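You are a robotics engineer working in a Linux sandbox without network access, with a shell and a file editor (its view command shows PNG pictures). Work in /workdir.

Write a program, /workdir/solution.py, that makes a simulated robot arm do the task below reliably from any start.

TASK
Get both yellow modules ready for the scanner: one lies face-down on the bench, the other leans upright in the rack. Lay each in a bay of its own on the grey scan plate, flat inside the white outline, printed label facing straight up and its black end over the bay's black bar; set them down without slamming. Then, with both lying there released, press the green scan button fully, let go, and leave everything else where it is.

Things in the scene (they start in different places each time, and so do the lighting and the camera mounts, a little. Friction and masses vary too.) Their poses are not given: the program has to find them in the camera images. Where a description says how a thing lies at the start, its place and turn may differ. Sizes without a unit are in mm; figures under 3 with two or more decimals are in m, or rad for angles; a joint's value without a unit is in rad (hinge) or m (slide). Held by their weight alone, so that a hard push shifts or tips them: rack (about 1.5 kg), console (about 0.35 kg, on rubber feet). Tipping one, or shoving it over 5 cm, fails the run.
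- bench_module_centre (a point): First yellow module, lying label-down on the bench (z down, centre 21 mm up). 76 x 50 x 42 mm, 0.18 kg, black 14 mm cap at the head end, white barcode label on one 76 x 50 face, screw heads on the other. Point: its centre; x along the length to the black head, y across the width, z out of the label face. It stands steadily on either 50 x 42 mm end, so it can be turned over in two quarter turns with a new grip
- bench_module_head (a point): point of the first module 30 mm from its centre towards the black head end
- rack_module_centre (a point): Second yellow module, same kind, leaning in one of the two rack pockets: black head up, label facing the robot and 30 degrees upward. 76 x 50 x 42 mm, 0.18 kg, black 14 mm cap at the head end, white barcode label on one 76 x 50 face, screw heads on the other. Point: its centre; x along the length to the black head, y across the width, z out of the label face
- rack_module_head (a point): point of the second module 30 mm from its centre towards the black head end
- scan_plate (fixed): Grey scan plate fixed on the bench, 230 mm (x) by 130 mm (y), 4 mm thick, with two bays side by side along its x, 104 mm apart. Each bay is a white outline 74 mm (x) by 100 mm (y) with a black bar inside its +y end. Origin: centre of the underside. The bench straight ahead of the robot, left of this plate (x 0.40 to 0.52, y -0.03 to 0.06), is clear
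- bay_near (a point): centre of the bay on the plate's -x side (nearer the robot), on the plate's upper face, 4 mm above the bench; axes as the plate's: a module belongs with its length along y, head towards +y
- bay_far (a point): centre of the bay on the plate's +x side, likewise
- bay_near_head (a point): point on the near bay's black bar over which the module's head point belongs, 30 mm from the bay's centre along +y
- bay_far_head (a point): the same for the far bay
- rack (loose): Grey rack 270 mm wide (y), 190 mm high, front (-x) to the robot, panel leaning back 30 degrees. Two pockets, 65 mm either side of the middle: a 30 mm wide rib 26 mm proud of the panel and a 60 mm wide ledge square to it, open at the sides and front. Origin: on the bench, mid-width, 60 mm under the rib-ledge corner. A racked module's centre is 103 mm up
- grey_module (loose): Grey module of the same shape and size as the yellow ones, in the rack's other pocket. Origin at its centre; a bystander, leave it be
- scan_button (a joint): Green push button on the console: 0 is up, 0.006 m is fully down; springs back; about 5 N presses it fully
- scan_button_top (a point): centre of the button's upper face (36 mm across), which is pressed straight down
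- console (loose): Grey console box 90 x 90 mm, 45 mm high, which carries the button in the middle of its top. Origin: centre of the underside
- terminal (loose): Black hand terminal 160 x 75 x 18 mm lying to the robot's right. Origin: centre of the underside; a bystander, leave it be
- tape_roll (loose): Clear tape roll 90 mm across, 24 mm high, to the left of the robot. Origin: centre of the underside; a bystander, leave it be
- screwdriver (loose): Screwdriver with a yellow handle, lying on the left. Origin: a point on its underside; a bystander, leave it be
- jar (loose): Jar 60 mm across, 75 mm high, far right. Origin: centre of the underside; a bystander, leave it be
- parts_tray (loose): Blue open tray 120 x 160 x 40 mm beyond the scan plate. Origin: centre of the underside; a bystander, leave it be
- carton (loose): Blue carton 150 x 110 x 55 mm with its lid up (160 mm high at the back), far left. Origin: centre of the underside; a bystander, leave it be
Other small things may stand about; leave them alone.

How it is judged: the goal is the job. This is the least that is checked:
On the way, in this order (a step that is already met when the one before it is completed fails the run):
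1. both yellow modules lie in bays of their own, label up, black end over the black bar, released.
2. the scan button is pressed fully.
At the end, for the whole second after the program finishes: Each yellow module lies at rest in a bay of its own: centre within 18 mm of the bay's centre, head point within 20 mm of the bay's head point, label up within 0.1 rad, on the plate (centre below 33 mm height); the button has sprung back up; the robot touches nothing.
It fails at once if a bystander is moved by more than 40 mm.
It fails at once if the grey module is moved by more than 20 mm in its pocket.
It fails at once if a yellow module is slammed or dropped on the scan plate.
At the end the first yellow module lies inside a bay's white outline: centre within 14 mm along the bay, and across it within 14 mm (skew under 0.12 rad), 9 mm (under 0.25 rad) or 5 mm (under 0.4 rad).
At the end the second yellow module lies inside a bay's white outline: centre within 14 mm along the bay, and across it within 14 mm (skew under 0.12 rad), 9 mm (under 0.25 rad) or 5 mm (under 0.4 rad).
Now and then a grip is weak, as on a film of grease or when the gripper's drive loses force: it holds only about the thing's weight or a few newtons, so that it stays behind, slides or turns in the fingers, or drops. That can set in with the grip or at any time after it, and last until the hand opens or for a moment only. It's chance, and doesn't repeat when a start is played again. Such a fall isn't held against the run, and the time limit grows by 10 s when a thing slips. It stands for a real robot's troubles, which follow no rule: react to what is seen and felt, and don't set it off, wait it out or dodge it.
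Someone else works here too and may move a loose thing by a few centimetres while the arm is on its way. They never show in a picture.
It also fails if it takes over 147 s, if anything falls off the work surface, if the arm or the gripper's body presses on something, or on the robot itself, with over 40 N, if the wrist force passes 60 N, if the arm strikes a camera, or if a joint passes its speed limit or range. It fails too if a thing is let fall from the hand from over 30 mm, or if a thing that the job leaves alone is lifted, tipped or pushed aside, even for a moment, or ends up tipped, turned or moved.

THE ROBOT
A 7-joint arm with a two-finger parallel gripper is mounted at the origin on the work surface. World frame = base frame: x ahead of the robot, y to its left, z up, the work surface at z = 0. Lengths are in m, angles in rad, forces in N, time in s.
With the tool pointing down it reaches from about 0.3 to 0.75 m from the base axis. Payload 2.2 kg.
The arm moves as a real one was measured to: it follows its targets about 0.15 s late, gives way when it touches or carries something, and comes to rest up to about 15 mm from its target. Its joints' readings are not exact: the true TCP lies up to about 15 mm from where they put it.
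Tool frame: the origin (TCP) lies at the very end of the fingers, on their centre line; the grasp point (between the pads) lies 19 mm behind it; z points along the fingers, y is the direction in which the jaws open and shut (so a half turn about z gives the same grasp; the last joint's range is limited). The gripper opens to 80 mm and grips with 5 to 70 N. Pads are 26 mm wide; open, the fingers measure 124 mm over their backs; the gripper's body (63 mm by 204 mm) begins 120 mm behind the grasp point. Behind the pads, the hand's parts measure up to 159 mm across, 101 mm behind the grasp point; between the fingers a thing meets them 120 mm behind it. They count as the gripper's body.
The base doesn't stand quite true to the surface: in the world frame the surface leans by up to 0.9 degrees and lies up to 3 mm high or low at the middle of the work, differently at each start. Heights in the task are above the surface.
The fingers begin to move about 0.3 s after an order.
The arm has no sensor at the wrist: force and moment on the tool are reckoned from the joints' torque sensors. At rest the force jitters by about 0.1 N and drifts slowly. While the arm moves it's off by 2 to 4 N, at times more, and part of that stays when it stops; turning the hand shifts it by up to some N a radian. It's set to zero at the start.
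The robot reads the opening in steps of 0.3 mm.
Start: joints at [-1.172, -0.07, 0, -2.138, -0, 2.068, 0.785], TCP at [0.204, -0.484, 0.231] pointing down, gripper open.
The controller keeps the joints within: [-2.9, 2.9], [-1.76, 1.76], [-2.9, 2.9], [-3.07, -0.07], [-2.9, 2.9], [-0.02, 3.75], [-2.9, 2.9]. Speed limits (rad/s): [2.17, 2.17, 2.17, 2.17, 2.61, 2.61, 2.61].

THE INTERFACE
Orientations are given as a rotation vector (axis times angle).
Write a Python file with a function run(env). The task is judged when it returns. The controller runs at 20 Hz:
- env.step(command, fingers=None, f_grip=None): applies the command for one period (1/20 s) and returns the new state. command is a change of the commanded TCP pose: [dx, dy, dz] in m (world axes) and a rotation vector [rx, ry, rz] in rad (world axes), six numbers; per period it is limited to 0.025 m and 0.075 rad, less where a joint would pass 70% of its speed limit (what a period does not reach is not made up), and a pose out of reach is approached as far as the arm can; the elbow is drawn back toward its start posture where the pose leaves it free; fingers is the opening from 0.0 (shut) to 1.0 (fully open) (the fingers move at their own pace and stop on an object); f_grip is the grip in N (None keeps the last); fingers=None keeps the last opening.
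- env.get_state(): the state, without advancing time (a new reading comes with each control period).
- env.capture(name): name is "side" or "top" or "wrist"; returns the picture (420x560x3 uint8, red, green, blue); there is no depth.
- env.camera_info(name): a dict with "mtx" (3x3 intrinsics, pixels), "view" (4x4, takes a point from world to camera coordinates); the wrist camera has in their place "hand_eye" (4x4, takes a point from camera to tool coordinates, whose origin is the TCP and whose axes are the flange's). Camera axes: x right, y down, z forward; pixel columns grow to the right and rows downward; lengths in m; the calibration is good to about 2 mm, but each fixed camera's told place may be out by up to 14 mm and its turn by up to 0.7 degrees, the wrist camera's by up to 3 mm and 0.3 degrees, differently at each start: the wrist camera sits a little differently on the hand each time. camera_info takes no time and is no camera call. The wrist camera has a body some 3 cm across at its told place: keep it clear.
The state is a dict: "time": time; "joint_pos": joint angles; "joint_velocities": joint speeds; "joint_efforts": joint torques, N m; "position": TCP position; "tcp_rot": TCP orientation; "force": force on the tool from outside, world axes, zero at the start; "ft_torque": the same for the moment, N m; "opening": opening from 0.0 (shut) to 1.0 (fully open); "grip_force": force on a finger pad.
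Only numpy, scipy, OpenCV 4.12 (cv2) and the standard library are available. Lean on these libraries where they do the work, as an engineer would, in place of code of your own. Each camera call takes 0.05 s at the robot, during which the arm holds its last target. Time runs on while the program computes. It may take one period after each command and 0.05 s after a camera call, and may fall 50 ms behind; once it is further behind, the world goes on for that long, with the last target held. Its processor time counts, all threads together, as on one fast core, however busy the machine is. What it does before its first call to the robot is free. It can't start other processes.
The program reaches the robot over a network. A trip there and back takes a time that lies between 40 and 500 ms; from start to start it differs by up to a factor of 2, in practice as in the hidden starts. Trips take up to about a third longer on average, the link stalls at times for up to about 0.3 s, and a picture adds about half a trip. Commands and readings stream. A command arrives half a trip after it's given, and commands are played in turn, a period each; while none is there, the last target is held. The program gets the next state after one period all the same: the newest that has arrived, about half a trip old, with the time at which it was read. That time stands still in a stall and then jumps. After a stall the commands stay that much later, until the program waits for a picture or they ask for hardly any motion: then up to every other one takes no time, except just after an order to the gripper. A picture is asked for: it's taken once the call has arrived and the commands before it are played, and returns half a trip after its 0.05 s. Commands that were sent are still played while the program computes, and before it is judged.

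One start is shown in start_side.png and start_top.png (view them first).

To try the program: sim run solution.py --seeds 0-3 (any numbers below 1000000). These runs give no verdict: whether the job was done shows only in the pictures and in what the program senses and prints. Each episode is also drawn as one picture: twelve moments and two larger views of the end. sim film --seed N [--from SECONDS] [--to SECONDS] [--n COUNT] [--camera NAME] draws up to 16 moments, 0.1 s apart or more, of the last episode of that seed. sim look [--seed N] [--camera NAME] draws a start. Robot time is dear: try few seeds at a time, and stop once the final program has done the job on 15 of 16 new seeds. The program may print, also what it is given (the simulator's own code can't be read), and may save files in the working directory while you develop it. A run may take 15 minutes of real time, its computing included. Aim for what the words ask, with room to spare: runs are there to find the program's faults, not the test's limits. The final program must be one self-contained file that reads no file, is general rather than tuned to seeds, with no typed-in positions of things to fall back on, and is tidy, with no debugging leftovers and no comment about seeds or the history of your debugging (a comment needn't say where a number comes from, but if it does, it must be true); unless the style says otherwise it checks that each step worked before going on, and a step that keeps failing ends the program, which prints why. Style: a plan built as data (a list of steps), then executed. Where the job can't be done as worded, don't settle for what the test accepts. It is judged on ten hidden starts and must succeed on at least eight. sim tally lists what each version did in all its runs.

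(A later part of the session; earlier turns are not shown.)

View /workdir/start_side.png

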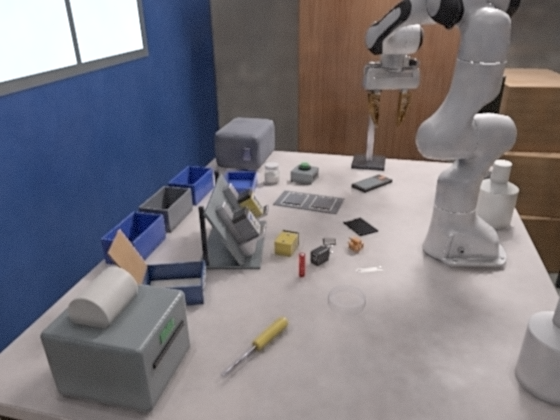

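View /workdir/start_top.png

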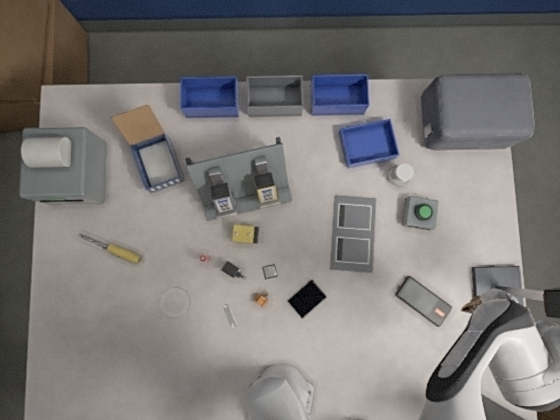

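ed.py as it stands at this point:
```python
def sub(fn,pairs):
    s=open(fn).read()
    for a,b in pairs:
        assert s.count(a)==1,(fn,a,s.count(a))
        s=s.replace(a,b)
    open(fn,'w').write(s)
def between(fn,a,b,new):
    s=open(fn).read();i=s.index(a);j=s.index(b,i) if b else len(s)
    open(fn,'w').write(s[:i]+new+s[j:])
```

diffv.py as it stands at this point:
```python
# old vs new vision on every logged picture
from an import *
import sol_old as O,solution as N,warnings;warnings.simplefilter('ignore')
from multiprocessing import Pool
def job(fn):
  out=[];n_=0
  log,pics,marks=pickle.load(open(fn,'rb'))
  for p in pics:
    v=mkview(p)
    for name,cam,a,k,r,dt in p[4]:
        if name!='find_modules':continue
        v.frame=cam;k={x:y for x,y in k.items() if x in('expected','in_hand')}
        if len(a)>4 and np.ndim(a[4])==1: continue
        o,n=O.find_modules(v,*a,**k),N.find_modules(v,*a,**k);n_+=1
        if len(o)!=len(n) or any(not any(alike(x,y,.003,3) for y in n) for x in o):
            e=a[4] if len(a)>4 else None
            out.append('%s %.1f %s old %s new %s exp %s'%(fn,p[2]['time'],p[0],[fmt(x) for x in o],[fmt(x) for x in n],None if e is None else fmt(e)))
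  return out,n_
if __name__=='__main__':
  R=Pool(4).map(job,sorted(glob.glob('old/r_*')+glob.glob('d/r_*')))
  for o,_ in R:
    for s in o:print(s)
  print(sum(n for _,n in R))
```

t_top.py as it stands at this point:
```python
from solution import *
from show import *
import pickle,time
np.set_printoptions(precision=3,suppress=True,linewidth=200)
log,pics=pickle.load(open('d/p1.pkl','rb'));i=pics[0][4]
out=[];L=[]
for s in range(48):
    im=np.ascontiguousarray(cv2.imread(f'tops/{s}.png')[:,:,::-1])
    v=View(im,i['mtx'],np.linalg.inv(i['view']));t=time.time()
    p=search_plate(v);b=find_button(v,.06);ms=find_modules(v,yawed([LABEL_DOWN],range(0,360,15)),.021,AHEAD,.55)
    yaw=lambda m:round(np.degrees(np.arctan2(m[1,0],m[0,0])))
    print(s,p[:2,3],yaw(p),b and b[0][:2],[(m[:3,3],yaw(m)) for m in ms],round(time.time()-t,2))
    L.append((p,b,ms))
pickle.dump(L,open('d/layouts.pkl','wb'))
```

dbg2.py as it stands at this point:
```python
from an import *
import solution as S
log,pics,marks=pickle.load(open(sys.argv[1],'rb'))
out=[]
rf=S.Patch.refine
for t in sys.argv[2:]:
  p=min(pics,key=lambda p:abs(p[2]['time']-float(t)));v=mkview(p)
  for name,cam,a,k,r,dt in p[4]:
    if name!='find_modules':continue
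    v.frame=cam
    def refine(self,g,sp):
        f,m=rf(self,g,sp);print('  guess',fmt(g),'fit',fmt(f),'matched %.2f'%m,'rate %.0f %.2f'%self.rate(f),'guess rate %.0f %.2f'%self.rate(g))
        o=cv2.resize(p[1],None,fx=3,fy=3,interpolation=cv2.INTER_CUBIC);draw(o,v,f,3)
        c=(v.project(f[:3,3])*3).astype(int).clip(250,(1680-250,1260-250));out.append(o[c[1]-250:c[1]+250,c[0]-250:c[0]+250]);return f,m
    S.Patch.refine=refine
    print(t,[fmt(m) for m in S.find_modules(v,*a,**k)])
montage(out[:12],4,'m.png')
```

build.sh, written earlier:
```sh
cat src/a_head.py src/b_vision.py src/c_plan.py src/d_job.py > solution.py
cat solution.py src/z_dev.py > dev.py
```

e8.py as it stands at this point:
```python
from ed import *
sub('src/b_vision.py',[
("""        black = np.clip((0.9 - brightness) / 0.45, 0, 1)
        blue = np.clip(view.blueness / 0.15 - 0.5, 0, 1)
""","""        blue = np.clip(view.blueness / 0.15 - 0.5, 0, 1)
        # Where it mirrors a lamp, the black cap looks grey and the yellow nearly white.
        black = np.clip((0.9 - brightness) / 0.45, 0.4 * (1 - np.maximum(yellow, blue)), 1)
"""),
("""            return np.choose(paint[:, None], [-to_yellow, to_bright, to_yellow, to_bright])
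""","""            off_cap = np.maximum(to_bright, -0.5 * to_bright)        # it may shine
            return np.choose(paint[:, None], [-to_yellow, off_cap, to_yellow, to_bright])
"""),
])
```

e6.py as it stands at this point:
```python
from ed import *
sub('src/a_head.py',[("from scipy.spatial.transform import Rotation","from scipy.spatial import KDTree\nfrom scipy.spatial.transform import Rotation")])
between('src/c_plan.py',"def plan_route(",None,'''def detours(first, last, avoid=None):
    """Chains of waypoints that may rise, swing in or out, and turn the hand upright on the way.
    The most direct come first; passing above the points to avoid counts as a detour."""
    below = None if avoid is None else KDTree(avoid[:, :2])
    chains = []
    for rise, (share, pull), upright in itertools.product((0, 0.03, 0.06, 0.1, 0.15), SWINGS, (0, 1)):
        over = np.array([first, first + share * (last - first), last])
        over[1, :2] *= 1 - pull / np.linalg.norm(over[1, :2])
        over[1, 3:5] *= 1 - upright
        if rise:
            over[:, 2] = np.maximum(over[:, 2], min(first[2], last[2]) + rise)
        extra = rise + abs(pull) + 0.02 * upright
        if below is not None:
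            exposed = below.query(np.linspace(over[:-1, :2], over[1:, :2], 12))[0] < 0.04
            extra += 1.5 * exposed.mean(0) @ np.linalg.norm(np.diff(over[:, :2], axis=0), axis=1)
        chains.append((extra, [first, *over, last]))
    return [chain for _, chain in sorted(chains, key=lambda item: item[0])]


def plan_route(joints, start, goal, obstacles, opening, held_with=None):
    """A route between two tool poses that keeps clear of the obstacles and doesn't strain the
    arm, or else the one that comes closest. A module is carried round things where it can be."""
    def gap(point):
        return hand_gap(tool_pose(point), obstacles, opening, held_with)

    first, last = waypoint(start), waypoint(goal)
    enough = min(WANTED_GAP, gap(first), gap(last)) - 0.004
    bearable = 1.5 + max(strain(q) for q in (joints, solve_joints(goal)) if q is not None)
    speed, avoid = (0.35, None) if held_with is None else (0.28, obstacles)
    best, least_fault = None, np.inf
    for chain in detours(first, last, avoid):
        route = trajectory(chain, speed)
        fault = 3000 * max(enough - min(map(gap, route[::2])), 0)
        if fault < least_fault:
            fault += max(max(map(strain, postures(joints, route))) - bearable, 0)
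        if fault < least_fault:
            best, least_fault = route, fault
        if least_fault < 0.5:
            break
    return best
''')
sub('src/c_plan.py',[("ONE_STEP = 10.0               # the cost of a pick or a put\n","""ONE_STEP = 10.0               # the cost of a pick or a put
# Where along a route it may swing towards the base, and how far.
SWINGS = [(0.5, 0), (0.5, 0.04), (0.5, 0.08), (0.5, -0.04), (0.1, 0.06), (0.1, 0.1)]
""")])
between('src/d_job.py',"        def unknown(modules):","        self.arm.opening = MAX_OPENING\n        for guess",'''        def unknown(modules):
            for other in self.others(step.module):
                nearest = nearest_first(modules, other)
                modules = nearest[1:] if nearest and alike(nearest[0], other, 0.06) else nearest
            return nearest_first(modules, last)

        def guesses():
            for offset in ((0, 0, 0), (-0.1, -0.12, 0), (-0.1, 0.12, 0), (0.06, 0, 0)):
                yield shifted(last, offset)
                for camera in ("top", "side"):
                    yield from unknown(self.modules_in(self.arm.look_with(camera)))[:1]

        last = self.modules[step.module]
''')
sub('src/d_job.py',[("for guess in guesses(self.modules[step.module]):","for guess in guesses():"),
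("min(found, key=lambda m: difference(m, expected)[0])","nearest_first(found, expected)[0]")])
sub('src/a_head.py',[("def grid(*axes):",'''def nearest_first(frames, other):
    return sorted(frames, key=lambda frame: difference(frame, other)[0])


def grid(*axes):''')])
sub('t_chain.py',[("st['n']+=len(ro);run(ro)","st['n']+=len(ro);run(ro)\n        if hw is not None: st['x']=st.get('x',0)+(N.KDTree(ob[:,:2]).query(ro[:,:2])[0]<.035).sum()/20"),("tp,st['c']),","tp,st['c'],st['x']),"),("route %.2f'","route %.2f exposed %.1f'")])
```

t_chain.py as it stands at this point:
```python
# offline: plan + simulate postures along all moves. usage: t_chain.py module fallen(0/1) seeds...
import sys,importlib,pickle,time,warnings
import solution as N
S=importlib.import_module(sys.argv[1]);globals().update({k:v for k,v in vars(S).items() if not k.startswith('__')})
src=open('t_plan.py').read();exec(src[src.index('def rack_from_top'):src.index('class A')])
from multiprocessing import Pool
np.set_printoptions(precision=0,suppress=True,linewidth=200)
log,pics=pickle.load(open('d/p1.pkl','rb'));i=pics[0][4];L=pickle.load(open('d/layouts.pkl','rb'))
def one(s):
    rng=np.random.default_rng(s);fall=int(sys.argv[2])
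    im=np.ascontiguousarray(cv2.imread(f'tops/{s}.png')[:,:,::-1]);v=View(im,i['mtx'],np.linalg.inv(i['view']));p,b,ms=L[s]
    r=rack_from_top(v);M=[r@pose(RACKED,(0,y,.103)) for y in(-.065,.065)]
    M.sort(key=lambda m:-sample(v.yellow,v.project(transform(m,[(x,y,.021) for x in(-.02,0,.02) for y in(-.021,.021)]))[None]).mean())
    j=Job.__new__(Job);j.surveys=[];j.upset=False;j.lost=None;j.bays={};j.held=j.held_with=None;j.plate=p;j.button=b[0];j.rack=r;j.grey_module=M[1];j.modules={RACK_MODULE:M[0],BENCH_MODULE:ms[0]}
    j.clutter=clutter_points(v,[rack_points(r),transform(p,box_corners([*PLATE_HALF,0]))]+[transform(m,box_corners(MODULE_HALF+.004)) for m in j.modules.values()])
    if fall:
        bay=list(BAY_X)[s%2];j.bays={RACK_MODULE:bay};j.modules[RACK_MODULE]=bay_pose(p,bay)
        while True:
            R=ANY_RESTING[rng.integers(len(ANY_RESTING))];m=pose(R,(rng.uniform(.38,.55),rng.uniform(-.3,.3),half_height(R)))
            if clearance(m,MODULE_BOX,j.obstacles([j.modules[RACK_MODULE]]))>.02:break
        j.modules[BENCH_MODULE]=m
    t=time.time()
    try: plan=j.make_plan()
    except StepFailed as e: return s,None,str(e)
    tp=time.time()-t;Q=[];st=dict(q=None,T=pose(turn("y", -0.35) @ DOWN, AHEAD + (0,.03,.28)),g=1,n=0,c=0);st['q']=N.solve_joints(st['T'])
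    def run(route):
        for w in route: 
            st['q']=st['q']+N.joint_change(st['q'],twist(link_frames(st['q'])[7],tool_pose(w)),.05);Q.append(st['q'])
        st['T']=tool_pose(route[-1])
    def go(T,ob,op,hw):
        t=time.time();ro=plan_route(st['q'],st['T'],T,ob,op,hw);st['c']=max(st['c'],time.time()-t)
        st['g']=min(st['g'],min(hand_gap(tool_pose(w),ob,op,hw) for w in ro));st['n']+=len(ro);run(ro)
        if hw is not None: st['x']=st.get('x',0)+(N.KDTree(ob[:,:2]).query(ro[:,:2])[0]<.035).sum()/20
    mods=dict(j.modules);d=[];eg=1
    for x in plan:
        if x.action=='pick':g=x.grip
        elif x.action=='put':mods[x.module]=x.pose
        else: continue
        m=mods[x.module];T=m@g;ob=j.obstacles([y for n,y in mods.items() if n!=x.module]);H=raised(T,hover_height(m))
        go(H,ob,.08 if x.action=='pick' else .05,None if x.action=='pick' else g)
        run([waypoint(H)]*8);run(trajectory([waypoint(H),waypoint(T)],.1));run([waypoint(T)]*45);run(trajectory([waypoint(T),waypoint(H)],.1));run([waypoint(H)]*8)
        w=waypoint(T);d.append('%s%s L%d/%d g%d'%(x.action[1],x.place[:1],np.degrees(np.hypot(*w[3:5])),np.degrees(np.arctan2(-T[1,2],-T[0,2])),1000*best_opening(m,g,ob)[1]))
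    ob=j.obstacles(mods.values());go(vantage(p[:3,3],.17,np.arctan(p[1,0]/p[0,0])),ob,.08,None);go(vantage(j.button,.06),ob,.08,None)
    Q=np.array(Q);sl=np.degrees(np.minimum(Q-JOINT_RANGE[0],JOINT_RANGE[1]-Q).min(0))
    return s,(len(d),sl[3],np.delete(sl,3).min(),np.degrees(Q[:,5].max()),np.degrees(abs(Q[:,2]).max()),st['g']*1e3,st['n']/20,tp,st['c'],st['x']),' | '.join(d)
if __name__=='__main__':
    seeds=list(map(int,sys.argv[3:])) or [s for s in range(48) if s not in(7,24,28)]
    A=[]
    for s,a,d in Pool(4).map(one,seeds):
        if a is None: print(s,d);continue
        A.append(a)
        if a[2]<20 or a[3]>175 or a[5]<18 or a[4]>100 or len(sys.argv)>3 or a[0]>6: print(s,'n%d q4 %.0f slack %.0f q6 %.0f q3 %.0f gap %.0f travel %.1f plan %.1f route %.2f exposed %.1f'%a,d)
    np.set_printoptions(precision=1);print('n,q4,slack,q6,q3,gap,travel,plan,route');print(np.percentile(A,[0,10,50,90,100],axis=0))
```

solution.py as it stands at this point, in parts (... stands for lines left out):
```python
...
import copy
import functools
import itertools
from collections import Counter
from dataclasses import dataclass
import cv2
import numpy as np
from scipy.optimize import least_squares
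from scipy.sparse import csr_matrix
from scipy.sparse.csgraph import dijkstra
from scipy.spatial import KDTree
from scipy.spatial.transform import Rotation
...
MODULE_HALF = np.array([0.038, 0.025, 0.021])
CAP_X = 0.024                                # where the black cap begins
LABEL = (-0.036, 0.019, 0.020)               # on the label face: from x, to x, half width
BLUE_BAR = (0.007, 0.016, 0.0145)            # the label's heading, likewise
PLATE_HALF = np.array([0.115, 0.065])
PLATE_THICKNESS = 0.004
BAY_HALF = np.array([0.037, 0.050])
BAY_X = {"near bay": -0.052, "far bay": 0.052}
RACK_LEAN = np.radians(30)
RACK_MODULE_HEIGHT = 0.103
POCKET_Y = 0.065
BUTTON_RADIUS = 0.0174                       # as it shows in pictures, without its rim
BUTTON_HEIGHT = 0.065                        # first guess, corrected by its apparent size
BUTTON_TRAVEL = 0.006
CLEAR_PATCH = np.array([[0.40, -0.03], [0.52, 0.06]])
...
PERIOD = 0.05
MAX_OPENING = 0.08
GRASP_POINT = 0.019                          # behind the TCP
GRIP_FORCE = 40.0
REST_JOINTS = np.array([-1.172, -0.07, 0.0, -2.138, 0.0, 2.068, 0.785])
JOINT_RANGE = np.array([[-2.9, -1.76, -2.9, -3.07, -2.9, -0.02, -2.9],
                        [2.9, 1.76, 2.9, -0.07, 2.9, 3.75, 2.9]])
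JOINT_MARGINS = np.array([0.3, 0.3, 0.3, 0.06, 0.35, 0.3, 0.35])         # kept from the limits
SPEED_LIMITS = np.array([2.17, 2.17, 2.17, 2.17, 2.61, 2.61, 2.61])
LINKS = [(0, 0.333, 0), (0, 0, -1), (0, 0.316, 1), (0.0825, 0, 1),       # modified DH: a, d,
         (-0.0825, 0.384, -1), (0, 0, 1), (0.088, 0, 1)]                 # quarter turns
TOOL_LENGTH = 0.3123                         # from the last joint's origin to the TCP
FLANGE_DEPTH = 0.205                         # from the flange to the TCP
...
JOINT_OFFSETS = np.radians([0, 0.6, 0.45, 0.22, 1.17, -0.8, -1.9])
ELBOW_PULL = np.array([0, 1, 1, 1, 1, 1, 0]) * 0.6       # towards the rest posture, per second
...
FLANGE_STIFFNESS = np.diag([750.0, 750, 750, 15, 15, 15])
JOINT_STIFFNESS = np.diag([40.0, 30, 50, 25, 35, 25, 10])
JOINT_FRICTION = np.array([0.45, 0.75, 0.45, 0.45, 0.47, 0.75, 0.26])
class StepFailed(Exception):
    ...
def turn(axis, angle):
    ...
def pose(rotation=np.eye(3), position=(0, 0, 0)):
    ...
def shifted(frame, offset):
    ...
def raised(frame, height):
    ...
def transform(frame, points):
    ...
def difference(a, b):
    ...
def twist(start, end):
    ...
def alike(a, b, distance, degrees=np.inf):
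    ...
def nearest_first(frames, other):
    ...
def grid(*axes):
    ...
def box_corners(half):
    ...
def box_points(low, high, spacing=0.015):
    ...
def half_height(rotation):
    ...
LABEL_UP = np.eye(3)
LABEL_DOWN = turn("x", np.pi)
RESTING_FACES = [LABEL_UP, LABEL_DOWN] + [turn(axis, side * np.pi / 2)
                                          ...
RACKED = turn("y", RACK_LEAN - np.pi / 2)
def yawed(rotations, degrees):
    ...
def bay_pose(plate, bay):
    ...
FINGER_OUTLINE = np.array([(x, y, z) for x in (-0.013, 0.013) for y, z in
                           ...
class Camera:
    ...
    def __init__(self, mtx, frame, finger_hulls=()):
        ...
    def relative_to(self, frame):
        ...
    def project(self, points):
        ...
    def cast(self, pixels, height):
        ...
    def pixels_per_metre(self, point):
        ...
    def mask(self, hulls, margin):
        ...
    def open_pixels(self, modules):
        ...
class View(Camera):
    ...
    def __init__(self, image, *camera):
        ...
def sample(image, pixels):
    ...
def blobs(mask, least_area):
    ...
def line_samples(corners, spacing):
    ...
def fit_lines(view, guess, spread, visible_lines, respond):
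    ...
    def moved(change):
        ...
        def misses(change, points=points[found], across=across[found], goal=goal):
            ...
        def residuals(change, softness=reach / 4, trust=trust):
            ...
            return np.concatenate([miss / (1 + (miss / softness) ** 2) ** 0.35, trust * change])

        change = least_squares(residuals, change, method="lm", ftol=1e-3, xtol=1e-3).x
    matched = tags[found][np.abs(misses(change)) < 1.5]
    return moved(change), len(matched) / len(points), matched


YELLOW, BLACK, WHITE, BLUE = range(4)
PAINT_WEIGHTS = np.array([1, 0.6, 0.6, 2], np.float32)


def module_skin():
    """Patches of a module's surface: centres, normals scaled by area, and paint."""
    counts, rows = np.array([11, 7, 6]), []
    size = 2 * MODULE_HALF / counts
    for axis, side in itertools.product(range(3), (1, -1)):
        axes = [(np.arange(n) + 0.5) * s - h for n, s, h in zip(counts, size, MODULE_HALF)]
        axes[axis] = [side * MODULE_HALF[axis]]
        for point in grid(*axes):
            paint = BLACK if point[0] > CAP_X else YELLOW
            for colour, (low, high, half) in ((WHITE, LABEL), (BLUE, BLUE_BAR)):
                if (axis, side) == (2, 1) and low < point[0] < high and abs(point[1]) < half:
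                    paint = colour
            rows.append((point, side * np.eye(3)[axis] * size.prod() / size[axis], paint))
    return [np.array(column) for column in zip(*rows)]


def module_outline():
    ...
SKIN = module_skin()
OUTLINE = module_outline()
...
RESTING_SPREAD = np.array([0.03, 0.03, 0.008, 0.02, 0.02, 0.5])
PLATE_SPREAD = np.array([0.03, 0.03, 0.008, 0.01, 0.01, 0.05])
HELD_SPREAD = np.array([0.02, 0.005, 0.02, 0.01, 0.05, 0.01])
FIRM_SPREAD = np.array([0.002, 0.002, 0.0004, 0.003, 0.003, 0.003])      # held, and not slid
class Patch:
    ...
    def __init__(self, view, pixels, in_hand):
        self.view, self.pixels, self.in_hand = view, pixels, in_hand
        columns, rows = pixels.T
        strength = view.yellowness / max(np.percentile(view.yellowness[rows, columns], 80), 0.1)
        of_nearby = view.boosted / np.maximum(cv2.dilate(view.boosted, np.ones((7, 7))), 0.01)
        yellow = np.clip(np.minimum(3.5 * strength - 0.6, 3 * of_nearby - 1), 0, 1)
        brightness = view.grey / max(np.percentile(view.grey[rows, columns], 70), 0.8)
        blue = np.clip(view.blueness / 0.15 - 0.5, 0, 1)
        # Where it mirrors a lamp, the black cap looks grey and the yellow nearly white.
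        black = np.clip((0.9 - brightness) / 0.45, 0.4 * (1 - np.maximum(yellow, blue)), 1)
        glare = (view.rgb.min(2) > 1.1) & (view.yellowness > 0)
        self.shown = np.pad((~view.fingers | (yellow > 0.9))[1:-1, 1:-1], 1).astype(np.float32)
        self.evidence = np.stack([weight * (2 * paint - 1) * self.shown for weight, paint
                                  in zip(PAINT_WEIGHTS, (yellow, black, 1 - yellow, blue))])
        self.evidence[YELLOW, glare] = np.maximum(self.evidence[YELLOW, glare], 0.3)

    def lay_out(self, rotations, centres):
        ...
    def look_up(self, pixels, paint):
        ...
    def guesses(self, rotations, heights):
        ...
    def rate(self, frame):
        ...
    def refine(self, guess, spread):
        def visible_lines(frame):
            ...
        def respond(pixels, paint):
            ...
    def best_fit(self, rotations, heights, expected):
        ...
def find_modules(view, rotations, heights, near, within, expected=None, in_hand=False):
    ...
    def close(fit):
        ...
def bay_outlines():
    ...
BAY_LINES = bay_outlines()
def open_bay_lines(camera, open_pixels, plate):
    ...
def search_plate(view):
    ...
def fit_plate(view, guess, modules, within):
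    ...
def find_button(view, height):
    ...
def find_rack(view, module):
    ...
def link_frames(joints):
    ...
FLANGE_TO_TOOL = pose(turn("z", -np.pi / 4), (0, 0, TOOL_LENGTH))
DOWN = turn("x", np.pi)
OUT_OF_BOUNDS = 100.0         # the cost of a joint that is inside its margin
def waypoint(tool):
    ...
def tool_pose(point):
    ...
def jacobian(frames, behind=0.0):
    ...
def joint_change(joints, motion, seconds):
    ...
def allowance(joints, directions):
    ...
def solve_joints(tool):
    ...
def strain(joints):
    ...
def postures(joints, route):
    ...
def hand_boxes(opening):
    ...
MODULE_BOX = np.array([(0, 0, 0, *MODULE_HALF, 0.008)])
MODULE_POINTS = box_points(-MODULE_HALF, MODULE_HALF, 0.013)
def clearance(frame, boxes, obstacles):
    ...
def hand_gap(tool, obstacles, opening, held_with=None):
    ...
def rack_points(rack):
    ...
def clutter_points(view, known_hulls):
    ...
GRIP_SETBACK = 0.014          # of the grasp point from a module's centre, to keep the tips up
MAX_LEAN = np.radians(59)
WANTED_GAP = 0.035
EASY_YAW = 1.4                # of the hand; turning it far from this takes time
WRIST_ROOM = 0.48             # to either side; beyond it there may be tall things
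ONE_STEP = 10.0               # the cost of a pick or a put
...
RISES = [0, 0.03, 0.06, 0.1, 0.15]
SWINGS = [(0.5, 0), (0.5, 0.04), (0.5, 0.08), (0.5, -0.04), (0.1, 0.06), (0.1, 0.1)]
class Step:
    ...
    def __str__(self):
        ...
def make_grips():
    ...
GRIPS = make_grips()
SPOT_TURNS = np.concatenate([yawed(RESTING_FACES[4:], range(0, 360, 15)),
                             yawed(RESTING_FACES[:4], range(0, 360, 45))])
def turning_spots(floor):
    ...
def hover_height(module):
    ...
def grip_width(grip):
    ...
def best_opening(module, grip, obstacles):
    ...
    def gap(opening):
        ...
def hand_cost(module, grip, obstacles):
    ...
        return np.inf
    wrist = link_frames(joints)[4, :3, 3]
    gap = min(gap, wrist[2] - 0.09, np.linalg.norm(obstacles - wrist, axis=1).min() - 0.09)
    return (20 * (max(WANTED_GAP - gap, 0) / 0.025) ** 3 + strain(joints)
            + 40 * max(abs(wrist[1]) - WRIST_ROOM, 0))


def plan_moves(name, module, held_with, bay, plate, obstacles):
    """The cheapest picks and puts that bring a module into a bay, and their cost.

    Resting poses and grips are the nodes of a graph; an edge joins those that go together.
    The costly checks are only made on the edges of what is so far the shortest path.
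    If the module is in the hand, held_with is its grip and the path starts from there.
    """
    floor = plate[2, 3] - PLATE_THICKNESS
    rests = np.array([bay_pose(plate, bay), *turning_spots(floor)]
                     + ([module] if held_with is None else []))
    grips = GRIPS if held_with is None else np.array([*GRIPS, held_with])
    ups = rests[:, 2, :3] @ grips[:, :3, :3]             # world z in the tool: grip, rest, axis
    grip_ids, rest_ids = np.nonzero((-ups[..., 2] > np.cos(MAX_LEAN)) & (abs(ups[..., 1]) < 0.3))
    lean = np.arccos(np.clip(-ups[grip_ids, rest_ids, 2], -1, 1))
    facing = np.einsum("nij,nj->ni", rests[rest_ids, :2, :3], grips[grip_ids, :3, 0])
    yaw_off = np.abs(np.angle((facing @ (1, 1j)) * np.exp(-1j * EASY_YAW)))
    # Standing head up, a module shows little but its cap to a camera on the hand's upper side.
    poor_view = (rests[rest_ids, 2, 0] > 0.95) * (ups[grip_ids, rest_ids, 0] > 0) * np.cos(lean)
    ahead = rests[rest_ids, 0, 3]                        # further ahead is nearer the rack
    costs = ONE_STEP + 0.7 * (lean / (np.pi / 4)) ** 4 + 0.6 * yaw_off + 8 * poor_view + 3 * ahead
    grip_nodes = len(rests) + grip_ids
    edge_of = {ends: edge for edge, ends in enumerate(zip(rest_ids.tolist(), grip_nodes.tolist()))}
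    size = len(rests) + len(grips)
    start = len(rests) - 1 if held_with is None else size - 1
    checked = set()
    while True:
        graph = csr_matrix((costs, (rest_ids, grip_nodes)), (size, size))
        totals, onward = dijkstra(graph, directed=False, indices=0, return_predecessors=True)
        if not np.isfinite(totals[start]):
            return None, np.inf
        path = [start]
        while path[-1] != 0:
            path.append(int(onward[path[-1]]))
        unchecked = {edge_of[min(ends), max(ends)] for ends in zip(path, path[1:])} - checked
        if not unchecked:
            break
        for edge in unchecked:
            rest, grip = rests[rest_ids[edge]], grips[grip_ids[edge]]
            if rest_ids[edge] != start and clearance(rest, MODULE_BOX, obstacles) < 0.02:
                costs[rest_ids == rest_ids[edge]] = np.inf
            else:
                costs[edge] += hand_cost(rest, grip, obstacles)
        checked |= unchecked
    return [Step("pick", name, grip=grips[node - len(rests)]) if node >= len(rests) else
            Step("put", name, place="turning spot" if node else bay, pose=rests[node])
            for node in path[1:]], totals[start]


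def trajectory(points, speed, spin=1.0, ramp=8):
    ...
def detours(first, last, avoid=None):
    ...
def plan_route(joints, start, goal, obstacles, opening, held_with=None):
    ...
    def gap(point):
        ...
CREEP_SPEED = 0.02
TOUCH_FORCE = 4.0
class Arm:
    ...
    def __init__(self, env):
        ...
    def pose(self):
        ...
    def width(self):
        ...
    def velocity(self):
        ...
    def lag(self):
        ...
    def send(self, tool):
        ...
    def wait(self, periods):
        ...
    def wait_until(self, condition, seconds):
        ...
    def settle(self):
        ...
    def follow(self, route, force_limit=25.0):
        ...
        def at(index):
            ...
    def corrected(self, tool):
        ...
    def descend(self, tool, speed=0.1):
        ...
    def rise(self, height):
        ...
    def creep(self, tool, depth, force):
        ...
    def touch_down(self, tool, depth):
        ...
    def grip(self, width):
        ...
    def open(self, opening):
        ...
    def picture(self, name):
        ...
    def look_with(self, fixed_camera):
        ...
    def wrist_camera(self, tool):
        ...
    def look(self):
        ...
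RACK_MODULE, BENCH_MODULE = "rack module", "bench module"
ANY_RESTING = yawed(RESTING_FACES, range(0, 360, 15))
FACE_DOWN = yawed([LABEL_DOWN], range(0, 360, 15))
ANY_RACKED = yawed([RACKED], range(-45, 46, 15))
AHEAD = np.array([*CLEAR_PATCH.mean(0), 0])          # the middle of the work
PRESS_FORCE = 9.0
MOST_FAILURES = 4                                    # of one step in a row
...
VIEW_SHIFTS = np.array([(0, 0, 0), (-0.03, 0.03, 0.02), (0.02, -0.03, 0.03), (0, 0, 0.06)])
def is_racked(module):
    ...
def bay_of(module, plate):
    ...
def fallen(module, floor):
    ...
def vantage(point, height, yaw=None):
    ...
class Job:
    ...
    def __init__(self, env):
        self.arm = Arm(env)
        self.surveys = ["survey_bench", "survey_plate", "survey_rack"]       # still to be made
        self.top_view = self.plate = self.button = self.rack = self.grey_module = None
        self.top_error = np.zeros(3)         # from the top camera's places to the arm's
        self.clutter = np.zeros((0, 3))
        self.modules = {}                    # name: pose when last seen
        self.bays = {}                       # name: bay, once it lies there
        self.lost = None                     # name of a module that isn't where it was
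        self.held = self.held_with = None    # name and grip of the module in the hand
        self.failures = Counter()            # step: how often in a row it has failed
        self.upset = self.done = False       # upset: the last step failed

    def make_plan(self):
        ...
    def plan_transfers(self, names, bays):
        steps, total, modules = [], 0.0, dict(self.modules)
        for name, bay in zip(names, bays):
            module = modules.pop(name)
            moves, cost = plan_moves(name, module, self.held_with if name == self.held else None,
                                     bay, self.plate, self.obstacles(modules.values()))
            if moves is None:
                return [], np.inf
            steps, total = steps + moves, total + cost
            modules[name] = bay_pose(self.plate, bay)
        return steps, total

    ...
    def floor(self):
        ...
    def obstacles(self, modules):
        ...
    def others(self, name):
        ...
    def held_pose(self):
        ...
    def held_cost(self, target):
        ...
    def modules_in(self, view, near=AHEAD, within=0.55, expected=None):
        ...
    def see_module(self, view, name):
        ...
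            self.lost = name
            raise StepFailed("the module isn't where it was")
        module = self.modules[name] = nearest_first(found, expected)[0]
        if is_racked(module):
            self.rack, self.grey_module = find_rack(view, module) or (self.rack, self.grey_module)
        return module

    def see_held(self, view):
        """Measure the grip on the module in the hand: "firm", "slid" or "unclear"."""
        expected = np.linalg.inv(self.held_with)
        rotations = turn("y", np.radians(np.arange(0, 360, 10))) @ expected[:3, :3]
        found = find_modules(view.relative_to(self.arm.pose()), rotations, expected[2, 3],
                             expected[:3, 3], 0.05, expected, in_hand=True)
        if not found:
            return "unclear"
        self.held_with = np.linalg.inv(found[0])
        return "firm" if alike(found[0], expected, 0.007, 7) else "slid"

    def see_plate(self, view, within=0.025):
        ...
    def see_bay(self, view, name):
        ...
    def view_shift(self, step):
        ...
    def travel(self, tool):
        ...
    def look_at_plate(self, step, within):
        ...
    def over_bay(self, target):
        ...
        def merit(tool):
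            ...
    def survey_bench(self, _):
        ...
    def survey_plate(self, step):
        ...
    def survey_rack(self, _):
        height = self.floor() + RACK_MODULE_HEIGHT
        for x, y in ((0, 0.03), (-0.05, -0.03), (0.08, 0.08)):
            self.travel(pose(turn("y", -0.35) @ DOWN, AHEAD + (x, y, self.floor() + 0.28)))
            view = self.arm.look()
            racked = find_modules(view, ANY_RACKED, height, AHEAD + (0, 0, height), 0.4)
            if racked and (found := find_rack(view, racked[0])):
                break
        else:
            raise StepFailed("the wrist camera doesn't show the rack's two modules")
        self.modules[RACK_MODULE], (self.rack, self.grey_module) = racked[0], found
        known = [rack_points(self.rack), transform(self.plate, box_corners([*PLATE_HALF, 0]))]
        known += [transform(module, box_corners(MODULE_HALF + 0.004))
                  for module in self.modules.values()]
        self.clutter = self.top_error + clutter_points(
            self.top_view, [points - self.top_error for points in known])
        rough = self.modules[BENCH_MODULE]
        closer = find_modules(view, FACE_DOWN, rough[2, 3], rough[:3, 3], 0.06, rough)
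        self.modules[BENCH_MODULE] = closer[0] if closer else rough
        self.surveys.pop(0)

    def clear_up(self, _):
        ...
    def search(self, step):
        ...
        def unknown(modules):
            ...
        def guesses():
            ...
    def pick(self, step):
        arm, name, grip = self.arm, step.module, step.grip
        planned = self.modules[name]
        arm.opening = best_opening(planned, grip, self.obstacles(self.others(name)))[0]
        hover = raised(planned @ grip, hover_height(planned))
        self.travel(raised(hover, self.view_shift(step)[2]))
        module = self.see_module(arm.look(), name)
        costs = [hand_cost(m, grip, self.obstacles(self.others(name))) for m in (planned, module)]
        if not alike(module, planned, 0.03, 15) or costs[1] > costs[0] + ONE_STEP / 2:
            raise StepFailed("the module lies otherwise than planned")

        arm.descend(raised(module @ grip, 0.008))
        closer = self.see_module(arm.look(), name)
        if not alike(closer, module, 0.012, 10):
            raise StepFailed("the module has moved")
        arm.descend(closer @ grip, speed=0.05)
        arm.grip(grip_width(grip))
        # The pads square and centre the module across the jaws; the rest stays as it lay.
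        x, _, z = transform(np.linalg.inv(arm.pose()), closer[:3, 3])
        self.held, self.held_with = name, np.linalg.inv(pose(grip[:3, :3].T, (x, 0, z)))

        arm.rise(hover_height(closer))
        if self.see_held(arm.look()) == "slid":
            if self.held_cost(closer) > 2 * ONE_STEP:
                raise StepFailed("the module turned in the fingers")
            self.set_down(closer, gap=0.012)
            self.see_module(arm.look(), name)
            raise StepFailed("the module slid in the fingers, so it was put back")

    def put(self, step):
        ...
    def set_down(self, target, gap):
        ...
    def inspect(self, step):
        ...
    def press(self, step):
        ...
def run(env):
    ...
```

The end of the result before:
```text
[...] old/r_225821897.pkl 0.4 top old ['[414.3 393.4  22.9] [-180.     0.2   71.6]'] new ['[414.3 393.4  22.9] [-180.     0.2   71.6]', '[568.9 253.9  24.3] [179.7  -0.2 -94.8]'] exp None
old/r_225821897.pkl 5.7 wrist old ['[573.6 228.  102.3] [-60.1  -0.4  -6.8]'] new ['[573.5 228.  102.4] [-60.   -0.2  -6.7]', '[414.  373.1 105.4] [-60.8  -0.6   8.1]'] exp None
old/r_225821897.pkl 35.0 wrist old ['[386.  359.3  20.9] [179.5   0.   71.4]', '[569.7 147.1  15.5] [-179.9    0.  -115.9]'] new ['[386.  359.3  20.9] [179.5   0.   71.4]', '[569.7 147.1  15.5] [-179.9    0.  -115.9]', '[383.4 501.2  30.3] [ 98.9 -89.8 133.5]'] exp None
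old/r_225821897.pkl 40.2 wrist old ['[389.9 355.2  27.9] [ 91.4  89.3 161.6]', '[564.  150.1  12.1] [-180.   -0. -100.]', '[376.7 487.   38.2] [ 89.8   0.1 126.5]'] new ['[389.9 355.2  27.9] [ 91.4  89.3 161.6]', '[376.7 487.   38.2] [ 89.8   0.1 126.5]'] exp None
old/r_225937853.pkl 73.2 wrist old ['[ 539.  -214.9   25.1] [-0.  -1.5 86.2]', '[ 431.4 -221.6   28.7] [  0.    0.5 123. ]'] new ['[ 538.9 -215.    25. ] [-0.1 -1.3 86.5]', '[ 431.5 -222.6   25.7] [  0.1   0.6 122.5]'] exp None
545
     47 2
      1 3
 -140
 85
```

```bash
cd /workdir && export OMP_NUM_THREADS=1 OPENBLAS_NUM_THREADS=1; cat > e9.py <<'E'
from ed import *
sub('src/b_vision.py',[
("""        # Where it mirrors a lamp, the black cap looks grey and the yellow nearly white.
        black = np.clip((0.9 - brightness) / 0.45, 0.4 * (1 - np.maximum(yellow, blue)), 1)
""","""        black = np.clip((0.9 - brightness) / 0.45, 0, 1)
        # Where they mirror a lamp, the cap's end looks grey and the yellow nearly white.
        cap_end = np.maximum(black, 0.5 * (1 - np.maximum(yellow, blue)))
"""),
("(yellow, black, 1 - yellow, blue))])","(yellow, black, 1 - yellow, blue, cap_end))])"),
("YELLOW, BLACK, WHITE, BLUE = range(4)\nPAINT_WEIGHTS = np.array([1, 0.6, 0.6, 2], np.float32)","YELLOW, BLACK, WHITE, BLUE, CAP_END = range(5)\nPAINT_WEIGHTS = np.array([1, 0.6, 0.6, 2, 0.6], np.float32)"),
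("            paint = BLACK if point[0] > CAP_X else YELLOW\n","            paint = CAP_END if (axis, side) == (0, 1) else BLACK if point[0] > CAP_X else YELLOW\n"),
])
sub('src/d_job.py',[
("""            racked = find_modules(view, ANY_RACKED, height, AHEAD + (0, 0, height), 0.4)
            if racked and (found := find_rack(view, racked[0])):
                break
""","""            racked = find_modules(view, ANY_RACKED, height, AHEAD + (0, 0, height), 0.4)
            if racked := [module for module in racked if find_rack(view, module)]:
                break
"""),
("        self.modules[RACK_MODULE], (self.rack, self.grey_module) = racked[0], found\n","        self.modules[RACK_MODULE] = racked[0]\n        self.rack, self.grey_module = find_rack(view, racked[0])\n"),
("        self.failures = Counter() ","        self.blind_grips = []                # from which the module to pick couldn't be seen\n        self.failures = Counter() "),
("""                                     bay, self.plate, self.obstacles(modules.values()))
""","""                                     bay, self.plate, self.obstacles(modules.values()),
                                     self.blind_grips if name == names[0] else [])
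"""),
("""        module = self.see_module(arm.look(), name)
        costs =""","""        module = self.see_before_grip(step)
        costs ="""),
("closer = self.see_module(arm.look(), name)","closer = self.see_before_grip(step)"),
("        arm.grip(grip_width(grip))\n","        arm.grip(grip_width(grip))\n        self.blind_grips.clear()\n"),
("    def see_held(self, view):",'''    def see_before_grip(self, step):
        """Look at the module to be picked. If it doesn't show, the next plan shuns this grip."""
        self.blind_grips.append(step.grip)
        module = self.see_module(self.arm.look(), step.module)
        self.blind_grips.pop()
        return module

    def see_held(self, view):'''),
])
sub('src/c_plan.py',[
("def plan_moves(name, module, held_with, bay, plate, obstacles):","def plan_moves(name, module, held_with, bay, plate, obstacles, shunned):"),
("""    If the module is in the hand, held_with is its grip and the path starts from there.
""","""    If the module is in the hand, held_with is its grip and the path starts from there.
    Otherwise the first grip should be unlike the shunned ones.
"""),
("    checked = set()\n","""    for edge, grip in itertools.product(np.flatnonzero(rest_ids == start), shunned):
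        costs[edge] += 3 * ONE_STEP * alike(grips[grip_ids[edge]], grip, np.inf, 15)
    checked = set()
"""),
])
sub('t_chain.py',[("j.upset=False;","j.upset=False;j.blind_grips=[];")])
E
python3 e9.py; sh build.sh; awk 'length>100{print FILENAME": "FNR": "length}' solution.py; python3 diffv.py; python3 t_top.py > t_new.txt; awk -F'array' '{print NF}' t_new.txt | sort | uniq -c; grep -o '), *-\?[0-9]*)' t_new.txt | tr -d '(),' | sort -n | sed -n '1p;$p'; python3 dbg2.py d/r_226488204.pkl 8.3 10.7 2>/dev/null | grep -v "matched 0.[0-3]"; python3 dbg2.py d/r_226493659.pkl 8.5 11.2 20.6 2>/dev/null| grep -v "matched 0.[0-3]"
```

```text
solution.py: 366: 101
d/r_226488204.pkl 8.3 wrist old [] new ['[613.3 -51.   96.6] [-60.    0.3   7.2]'] exp [617.3 -51.1  96.8] [-59.5  -0.3   6. ]
d/r_226488204.pkl 10.7 wrist old ['[516.4 353.1  11.6] [179.7   0.   72.1]'] new ['[516.4 353.1  11.6] [179.7   0.   72.1]', '[613.4 -51.3  94.8] [-60.1   0.4   7.3]'] exp None
d/r_226488204.pkl 10.7 wrist old [] new ['[613.4 -51.3  94.8] [-60.1   0.4   7.3]'] exp [617.3 -51.1  96.8] [-59.5  -0.3   6. ]
d/r_226488204.pkl 16.8 wrist old [] new ['[612.3 -51.9  92.7] [-59.4  -0.5   6. ]'] exp [614.4 -51.8  97.1] [-59.7  -0.7   6.2]
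d/r_226493659.pkl 5.7 wrist old ['[525.5 183.9 107.5] [-60.4  -1.3   5.5]'] new ['[525.  185.1 104.1] [-60.1  -1.1   6.8]'] exp None
d/r_226493659.pkl 8.5 wrist old [] new ['[525.6 182.3 101.8] [-59.8  -1.5   3.5]'] exp [525.5 183.9 107.5] [-60.4  -1.3   5.5]
d/r_226493659.pkl 11.2 wrist old ['[389.  346.7  17.9] [-179.5    0.2   85.6]'] new ['[389.  346.7  17.9] [-179.5    0.2   85.6]', '[525.2 183.8  96.5] [-59.4  -0.1   5. ]'] exp None
d/r_226493659.pkl 11.2 wrist old [] new ['[525.2 183.8  96.5] [-59.4  -0.1   5. ]'] exp [525.5 183.9 107.5] [-60.4  -1.3   5.5]
d/r_226493659.pkl 13.3 side old ['[529.9 155.  106.7] [-60.3   0.   22. ]', '[383.  319.4  16.2] [179.5  -0.1  82.7]'] new ['[383.  319.4  16.2] [179.5  -0.1  82.7]', '[519.7 162.1 109.2] [-60.    0.3   5.3]'] exp None
d/r_226493659.pkl 15.3 wrist old ['[388.5 346.5  16.1] [-179.8    0.4   85.2]'] new ['[388.5 346.5  16.1] [-179.8    0.4   85.2]', '[524.8 183.5  95.9] [-59.4  -0.2   5.5]'] exp None
d/r_226493659.pkl 15.3 wrist old [] new ['[524.8 183.5  95.9] [-59.4  -0.2   5.5]'] exp [529.9 155.  106.7] [-60.3   0.   22. ]
d/r_226493659.pkl 20.6 wrist old [] new ['[525.2 183.4 101.3] [-60.1  -1.3   4.4]'] exp [526.  180.7 105.2] [-60.7  -1.    4. ]
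old/r_223984234.pkl 5.1 wrist old ['[535.5 -60.5 103.4] [-59.5  -1.1 -10.9]'] new ['[535.8 -59.  108.7] [-60.1  -0.8  -9.1]'] exp None
old/r_224912504.pkl 15.3 wrist old ['[-28.5   1.1  20.8] [155.    0.1 179.2]'] new ['[-28.5   1.1  20.8] [155.    0.1 179.2]', '[ 23.7  -9.8 -15.3] [ 96.6   0.  179.8]'] exp [ 0.5 -0.  -5. ] [ 155.    0. -180.]
old/r_225097286.pkl 6.0 wrist old ['[667.8  52.9 105.4] [-58.8  -0.1   1.6]'] new ['[666.9  53.  109.2] [-60.1   0.1   2. ]'] exp None
old/r_225446118.pkl 73.5 wrist old ['[570.  144.2  20.6] [-10.9 -88.7  56.1]', '[671.  -86.9  28.1] [ 0.2  0.3 98.2]', '[378.6 486.8  39.2] [ 89.7   0.1 125.6]'] new ['[570.6 143.6  21.5] [-18.9 -89.   50.5]', '[671. -87.  28.] [ 0.2  0.3 98.2]'] exp None
old/r_225446118.pkl 75.9 wrist old ['[578.2 141.   41.9] [ 90.   -0.  -19.2]', '[379.6 483.7  41.8] [ 90.    0.  126.2]'] new ['[578.2 141.   41.9] [ 90.   -0.  -19.2]'] exp None
old/r_225446118.pkl 78.3 wrist old ['[575.8 146.2  22.4] [-28.3  89.9  92.4]', '[671.4 -85.8  29.7] [ 0.1 -0.1 98.2]'] new ['[575.2 144.1  25. ] [-51.5  89.9 117. ]', '[671.2 -85.6  30.2] [ 0.1  0.3 98.3]'] exp None
old/r_225555621.pkl 52.5 wrist old ['[420.8  27.3  34.1] [89.7  2.  59.3]'] new ['[422.8  26.5  36.7] [89.6  0.1 59.8]'] exp [424.2  27.9  38. ] [89.7 -0.6 59.7]
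old/r_225821897.pkl 25.7 wrist old ['[386.9 358.7  21.7] [179.9  -0.   71.3]', '[379.2 484.5  41.4] [ 89.9   0.  125.7]'] new ['[386.9 358.7  21.7] [179.9  -0.   71.3]', '[567.6 150.4  29.2] [-156.3  -89.9 -163. ]', '[379.2 484.5  41.4] [ 89.9   0.  125.7]'] exp None
old/r_225821897.pkl 35.0 wrist old ['[386.  359.3  20.9] [179.5   0.   71.4]', '[569.7 147.1  15.5] [-179.9    0.  -115.9]'] new ['[386.  359.3  20.9] [179.5   0.   71.4]', '[569.7 147.1  15.5] [-179.9    0.  -115.9]', '[383.4 501.2  30.3] [ 98.9 -89.8 133.5]'] exp None
old/r_225821897.pkl 40.2 wrist old ['[389.9 355.2  27.9] [ 91.4  89.3 161.6]', '[564.  150.1  12.1] [-180.   -0. -100.]', '[376.7 487.   38.2] [ 89.8   0.1 126.5]'] new ['[389.9 355.2  27.9] [ 91.4  89.3 161.6]', '[376.7 487.   38.2] [ 89.8   0.1 126.5]'] exp None
old/r_225937853.pkl 73.2 wrist old ['[ 539.  -214.9   25.1] [-0.  -1.5 86.2]', '[ 431.4 -221.6   28.7] [  0.    0.5 123. ]'] new ['[ 538.9 -215.    25. ] [-0.1 -1.3 86.5]', '[ 431.5 -222.6   25.7] [  0.1   0.6 122.5]'] exp None
545
     47 2
      1 3
 -140
 85
  guess [614.8 -52.4 103.2] [-60.   0.  -0.] fit [613.3 -51.   96.6] [-60.    0.3   7.2] matched 0.79 rate 1434 0.37 guess rate 1385 0.34
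8.3 ['[613.3 -51.   96.6] [-60.    0.3   7.2]']
  guess [516.4 345.8  21.2] [180.   0.  75.] fit [516.4 353.1  11.6] [179.7   0.   72.1] matched 0.98 rate 1479 0.68 guess rate 1404 0.62
  guess [524.3 333.   25.2] [-105.   90.   -0.] fit [520.6 336.7  25.3] [ 98.9  89.2 153.7] matched 0.76 rate 1363 0.60 guess rate 1302 0.59
  guess [516.4 345.8  21.2] [   0.    0. -105.] fit [516.5 353.   11.7] [   0.3   -0.1 -108. ] matched 0.74 rate 1107 0.55 guess rate 1028 0.49
  guess [517.4 334.8  25.2] [ 90. -90.  -0.] fit [520.7 335.5  26.2] [ 86.5 -89.5 -19.5] matched 0.53 rate 827 0.38 guess rate 868 0.49
  guess [616.6 -56.  103.2] [-60.   0.  -0.] fit [613.4 -51.3  94.8] [-60.1   0.4   7.3] matched 0.77 rate 838 0.33 guess rate 786 0.29
  guess [614.  -82.6  38.2] [ -90.    0. -165.] fit [606.  -88.9  34.8] [ -90.     0.  -167.4] matched 0.42 rate 288 0.25 guess rate 396 0.33
10.7 ['[516.4 353.1  11.6] [179.7   0.   72.1]', '[613.4 -51.3  94.8] [-60.1   0.4   7.3]']
  guess [616.6 -56.  103.2] [-60.   0.  -0.] fit [613.4 -51.3  94.8] [-60.1   0.4   7.3] matched 0.77 rate 838 0.33 guess rate 786 0.29
10.7 ['[613.4 -51.3  94.8] [-60.1   0.4   7.3]']
  guess [526.4 183.3 107.5] [-60.4  -1.3   5.5] fit [525.6 182.3 101.7] [-59.8  -1.4   3.5] matched 0.78 rate 2541 0.60 guess rate 2456 0.56
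  guess [523.9 177.2 105.4] [-60.   0. -15.] fit [525.5 182.5 102.8] [-59.8  -0.2   3.9] matched 0.75 rate 2533 0.59 guess rate 1389 0.32
  guess [525.5 183.9 107.5] [-60.4  -1.3   5.5] fit [525.6 182.3 101.8] [-59.8  -1.5   3.5] matched 0.78 rate 2542 0.60 guess rate 2670 0.60
8.5 ['[525.6 182.3 101.8] [-59.8  -1.5   3.5]']
  guess [395.1 346.3  23.4] [180.   0.  90.] fit [389.  346.7  17.9] [-179.5    0.2   85.6] matched 0.99 rate 2668 0.94 guess rate 2295 0.79
  guess [389.  343.   27.4] [-105.   90.   -0.] fit [395.7 341.2  31.7] [137.1  89.  129.2] matched 0.78 rate 2632 0.89 guess rate 2147 0.74
  guess [399.3 337.4  27.4] [-75.  90.  -0.] fit [395.7 341.3  31.6] [135.2  89.1 131.3] matched 0.79 rate 2643 0.90 guess rate 1835 0.72
  guess [387.3 344.5  23.4] [180.   0.  60.] fit [390.8 344.3  22.6] [-179.7    0.4   83.8] matched 0.61 rate 2708 0.92 guess rate 1765 0.58
  guess [333.5 517.5  23.4] [  0.   0. 120.] fit [332.4 522.1  23.7] [  0.1   0.2 109.9] matched 0.44 rate 645 0.30 guess rate 871 0.43
  guess [528.5 188.  105.4] [-60.   0.  15.] fit [525.2 183.8  96.5] [-59.4  -0.1   5. ] matched 0.76 rate 912 0.35 guess rate 803 0.29
11.2 ['[389.  346.7  17.9] [-179.5    0.2   85.6]', '[525.2 183.8  96.5] [-59.4  -0.1   5. ]']
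  guess [528.5 188.  105.4] [-60.   0.  15.] fit [525.2 183.8  96.5] [-59.4  -0.1   5. ] matched 0.76 rate 912 0.35 guess rate 803 0.29
11.2 ['[525.2 183.8  96.5] [-59.4  -0.1   5. ]']
  guess [525.6 183.9 105.2] [-60.7  -1.    4. ] fit [525.3 183.2 101.3] [-60.1  -1.4   4.1] matched 0.75 rate 2217 0.60 guess rate 2222 0.59
  guess [523.4 178.3 105.4] [-60.   0. -15.] fit [525.2 183.  102.7] [-60.   -0.6   3.7] matched 0.72 rate 2175 0.58 guess rate 1158 0.30
  guess [499.3 176.9  23.4] [ 0.  0. -0.] fit [500.4 178.   23.7] [-0.  -0.1  2.2] matched 0.42 rate 1237 0.43 guess rate 940 0.33
  guess [526.  180.7 105.2] [-60.7  -1.    4. ] fit [525.2 183.4 101.3] [-60.1  -1.3   4.4] matched 0.75 rate 2225 0.60 guess rate 1750 0.46
20.6 ['[525.2 183.4 101.3] [-60.1  -1.3   4.4]']
```

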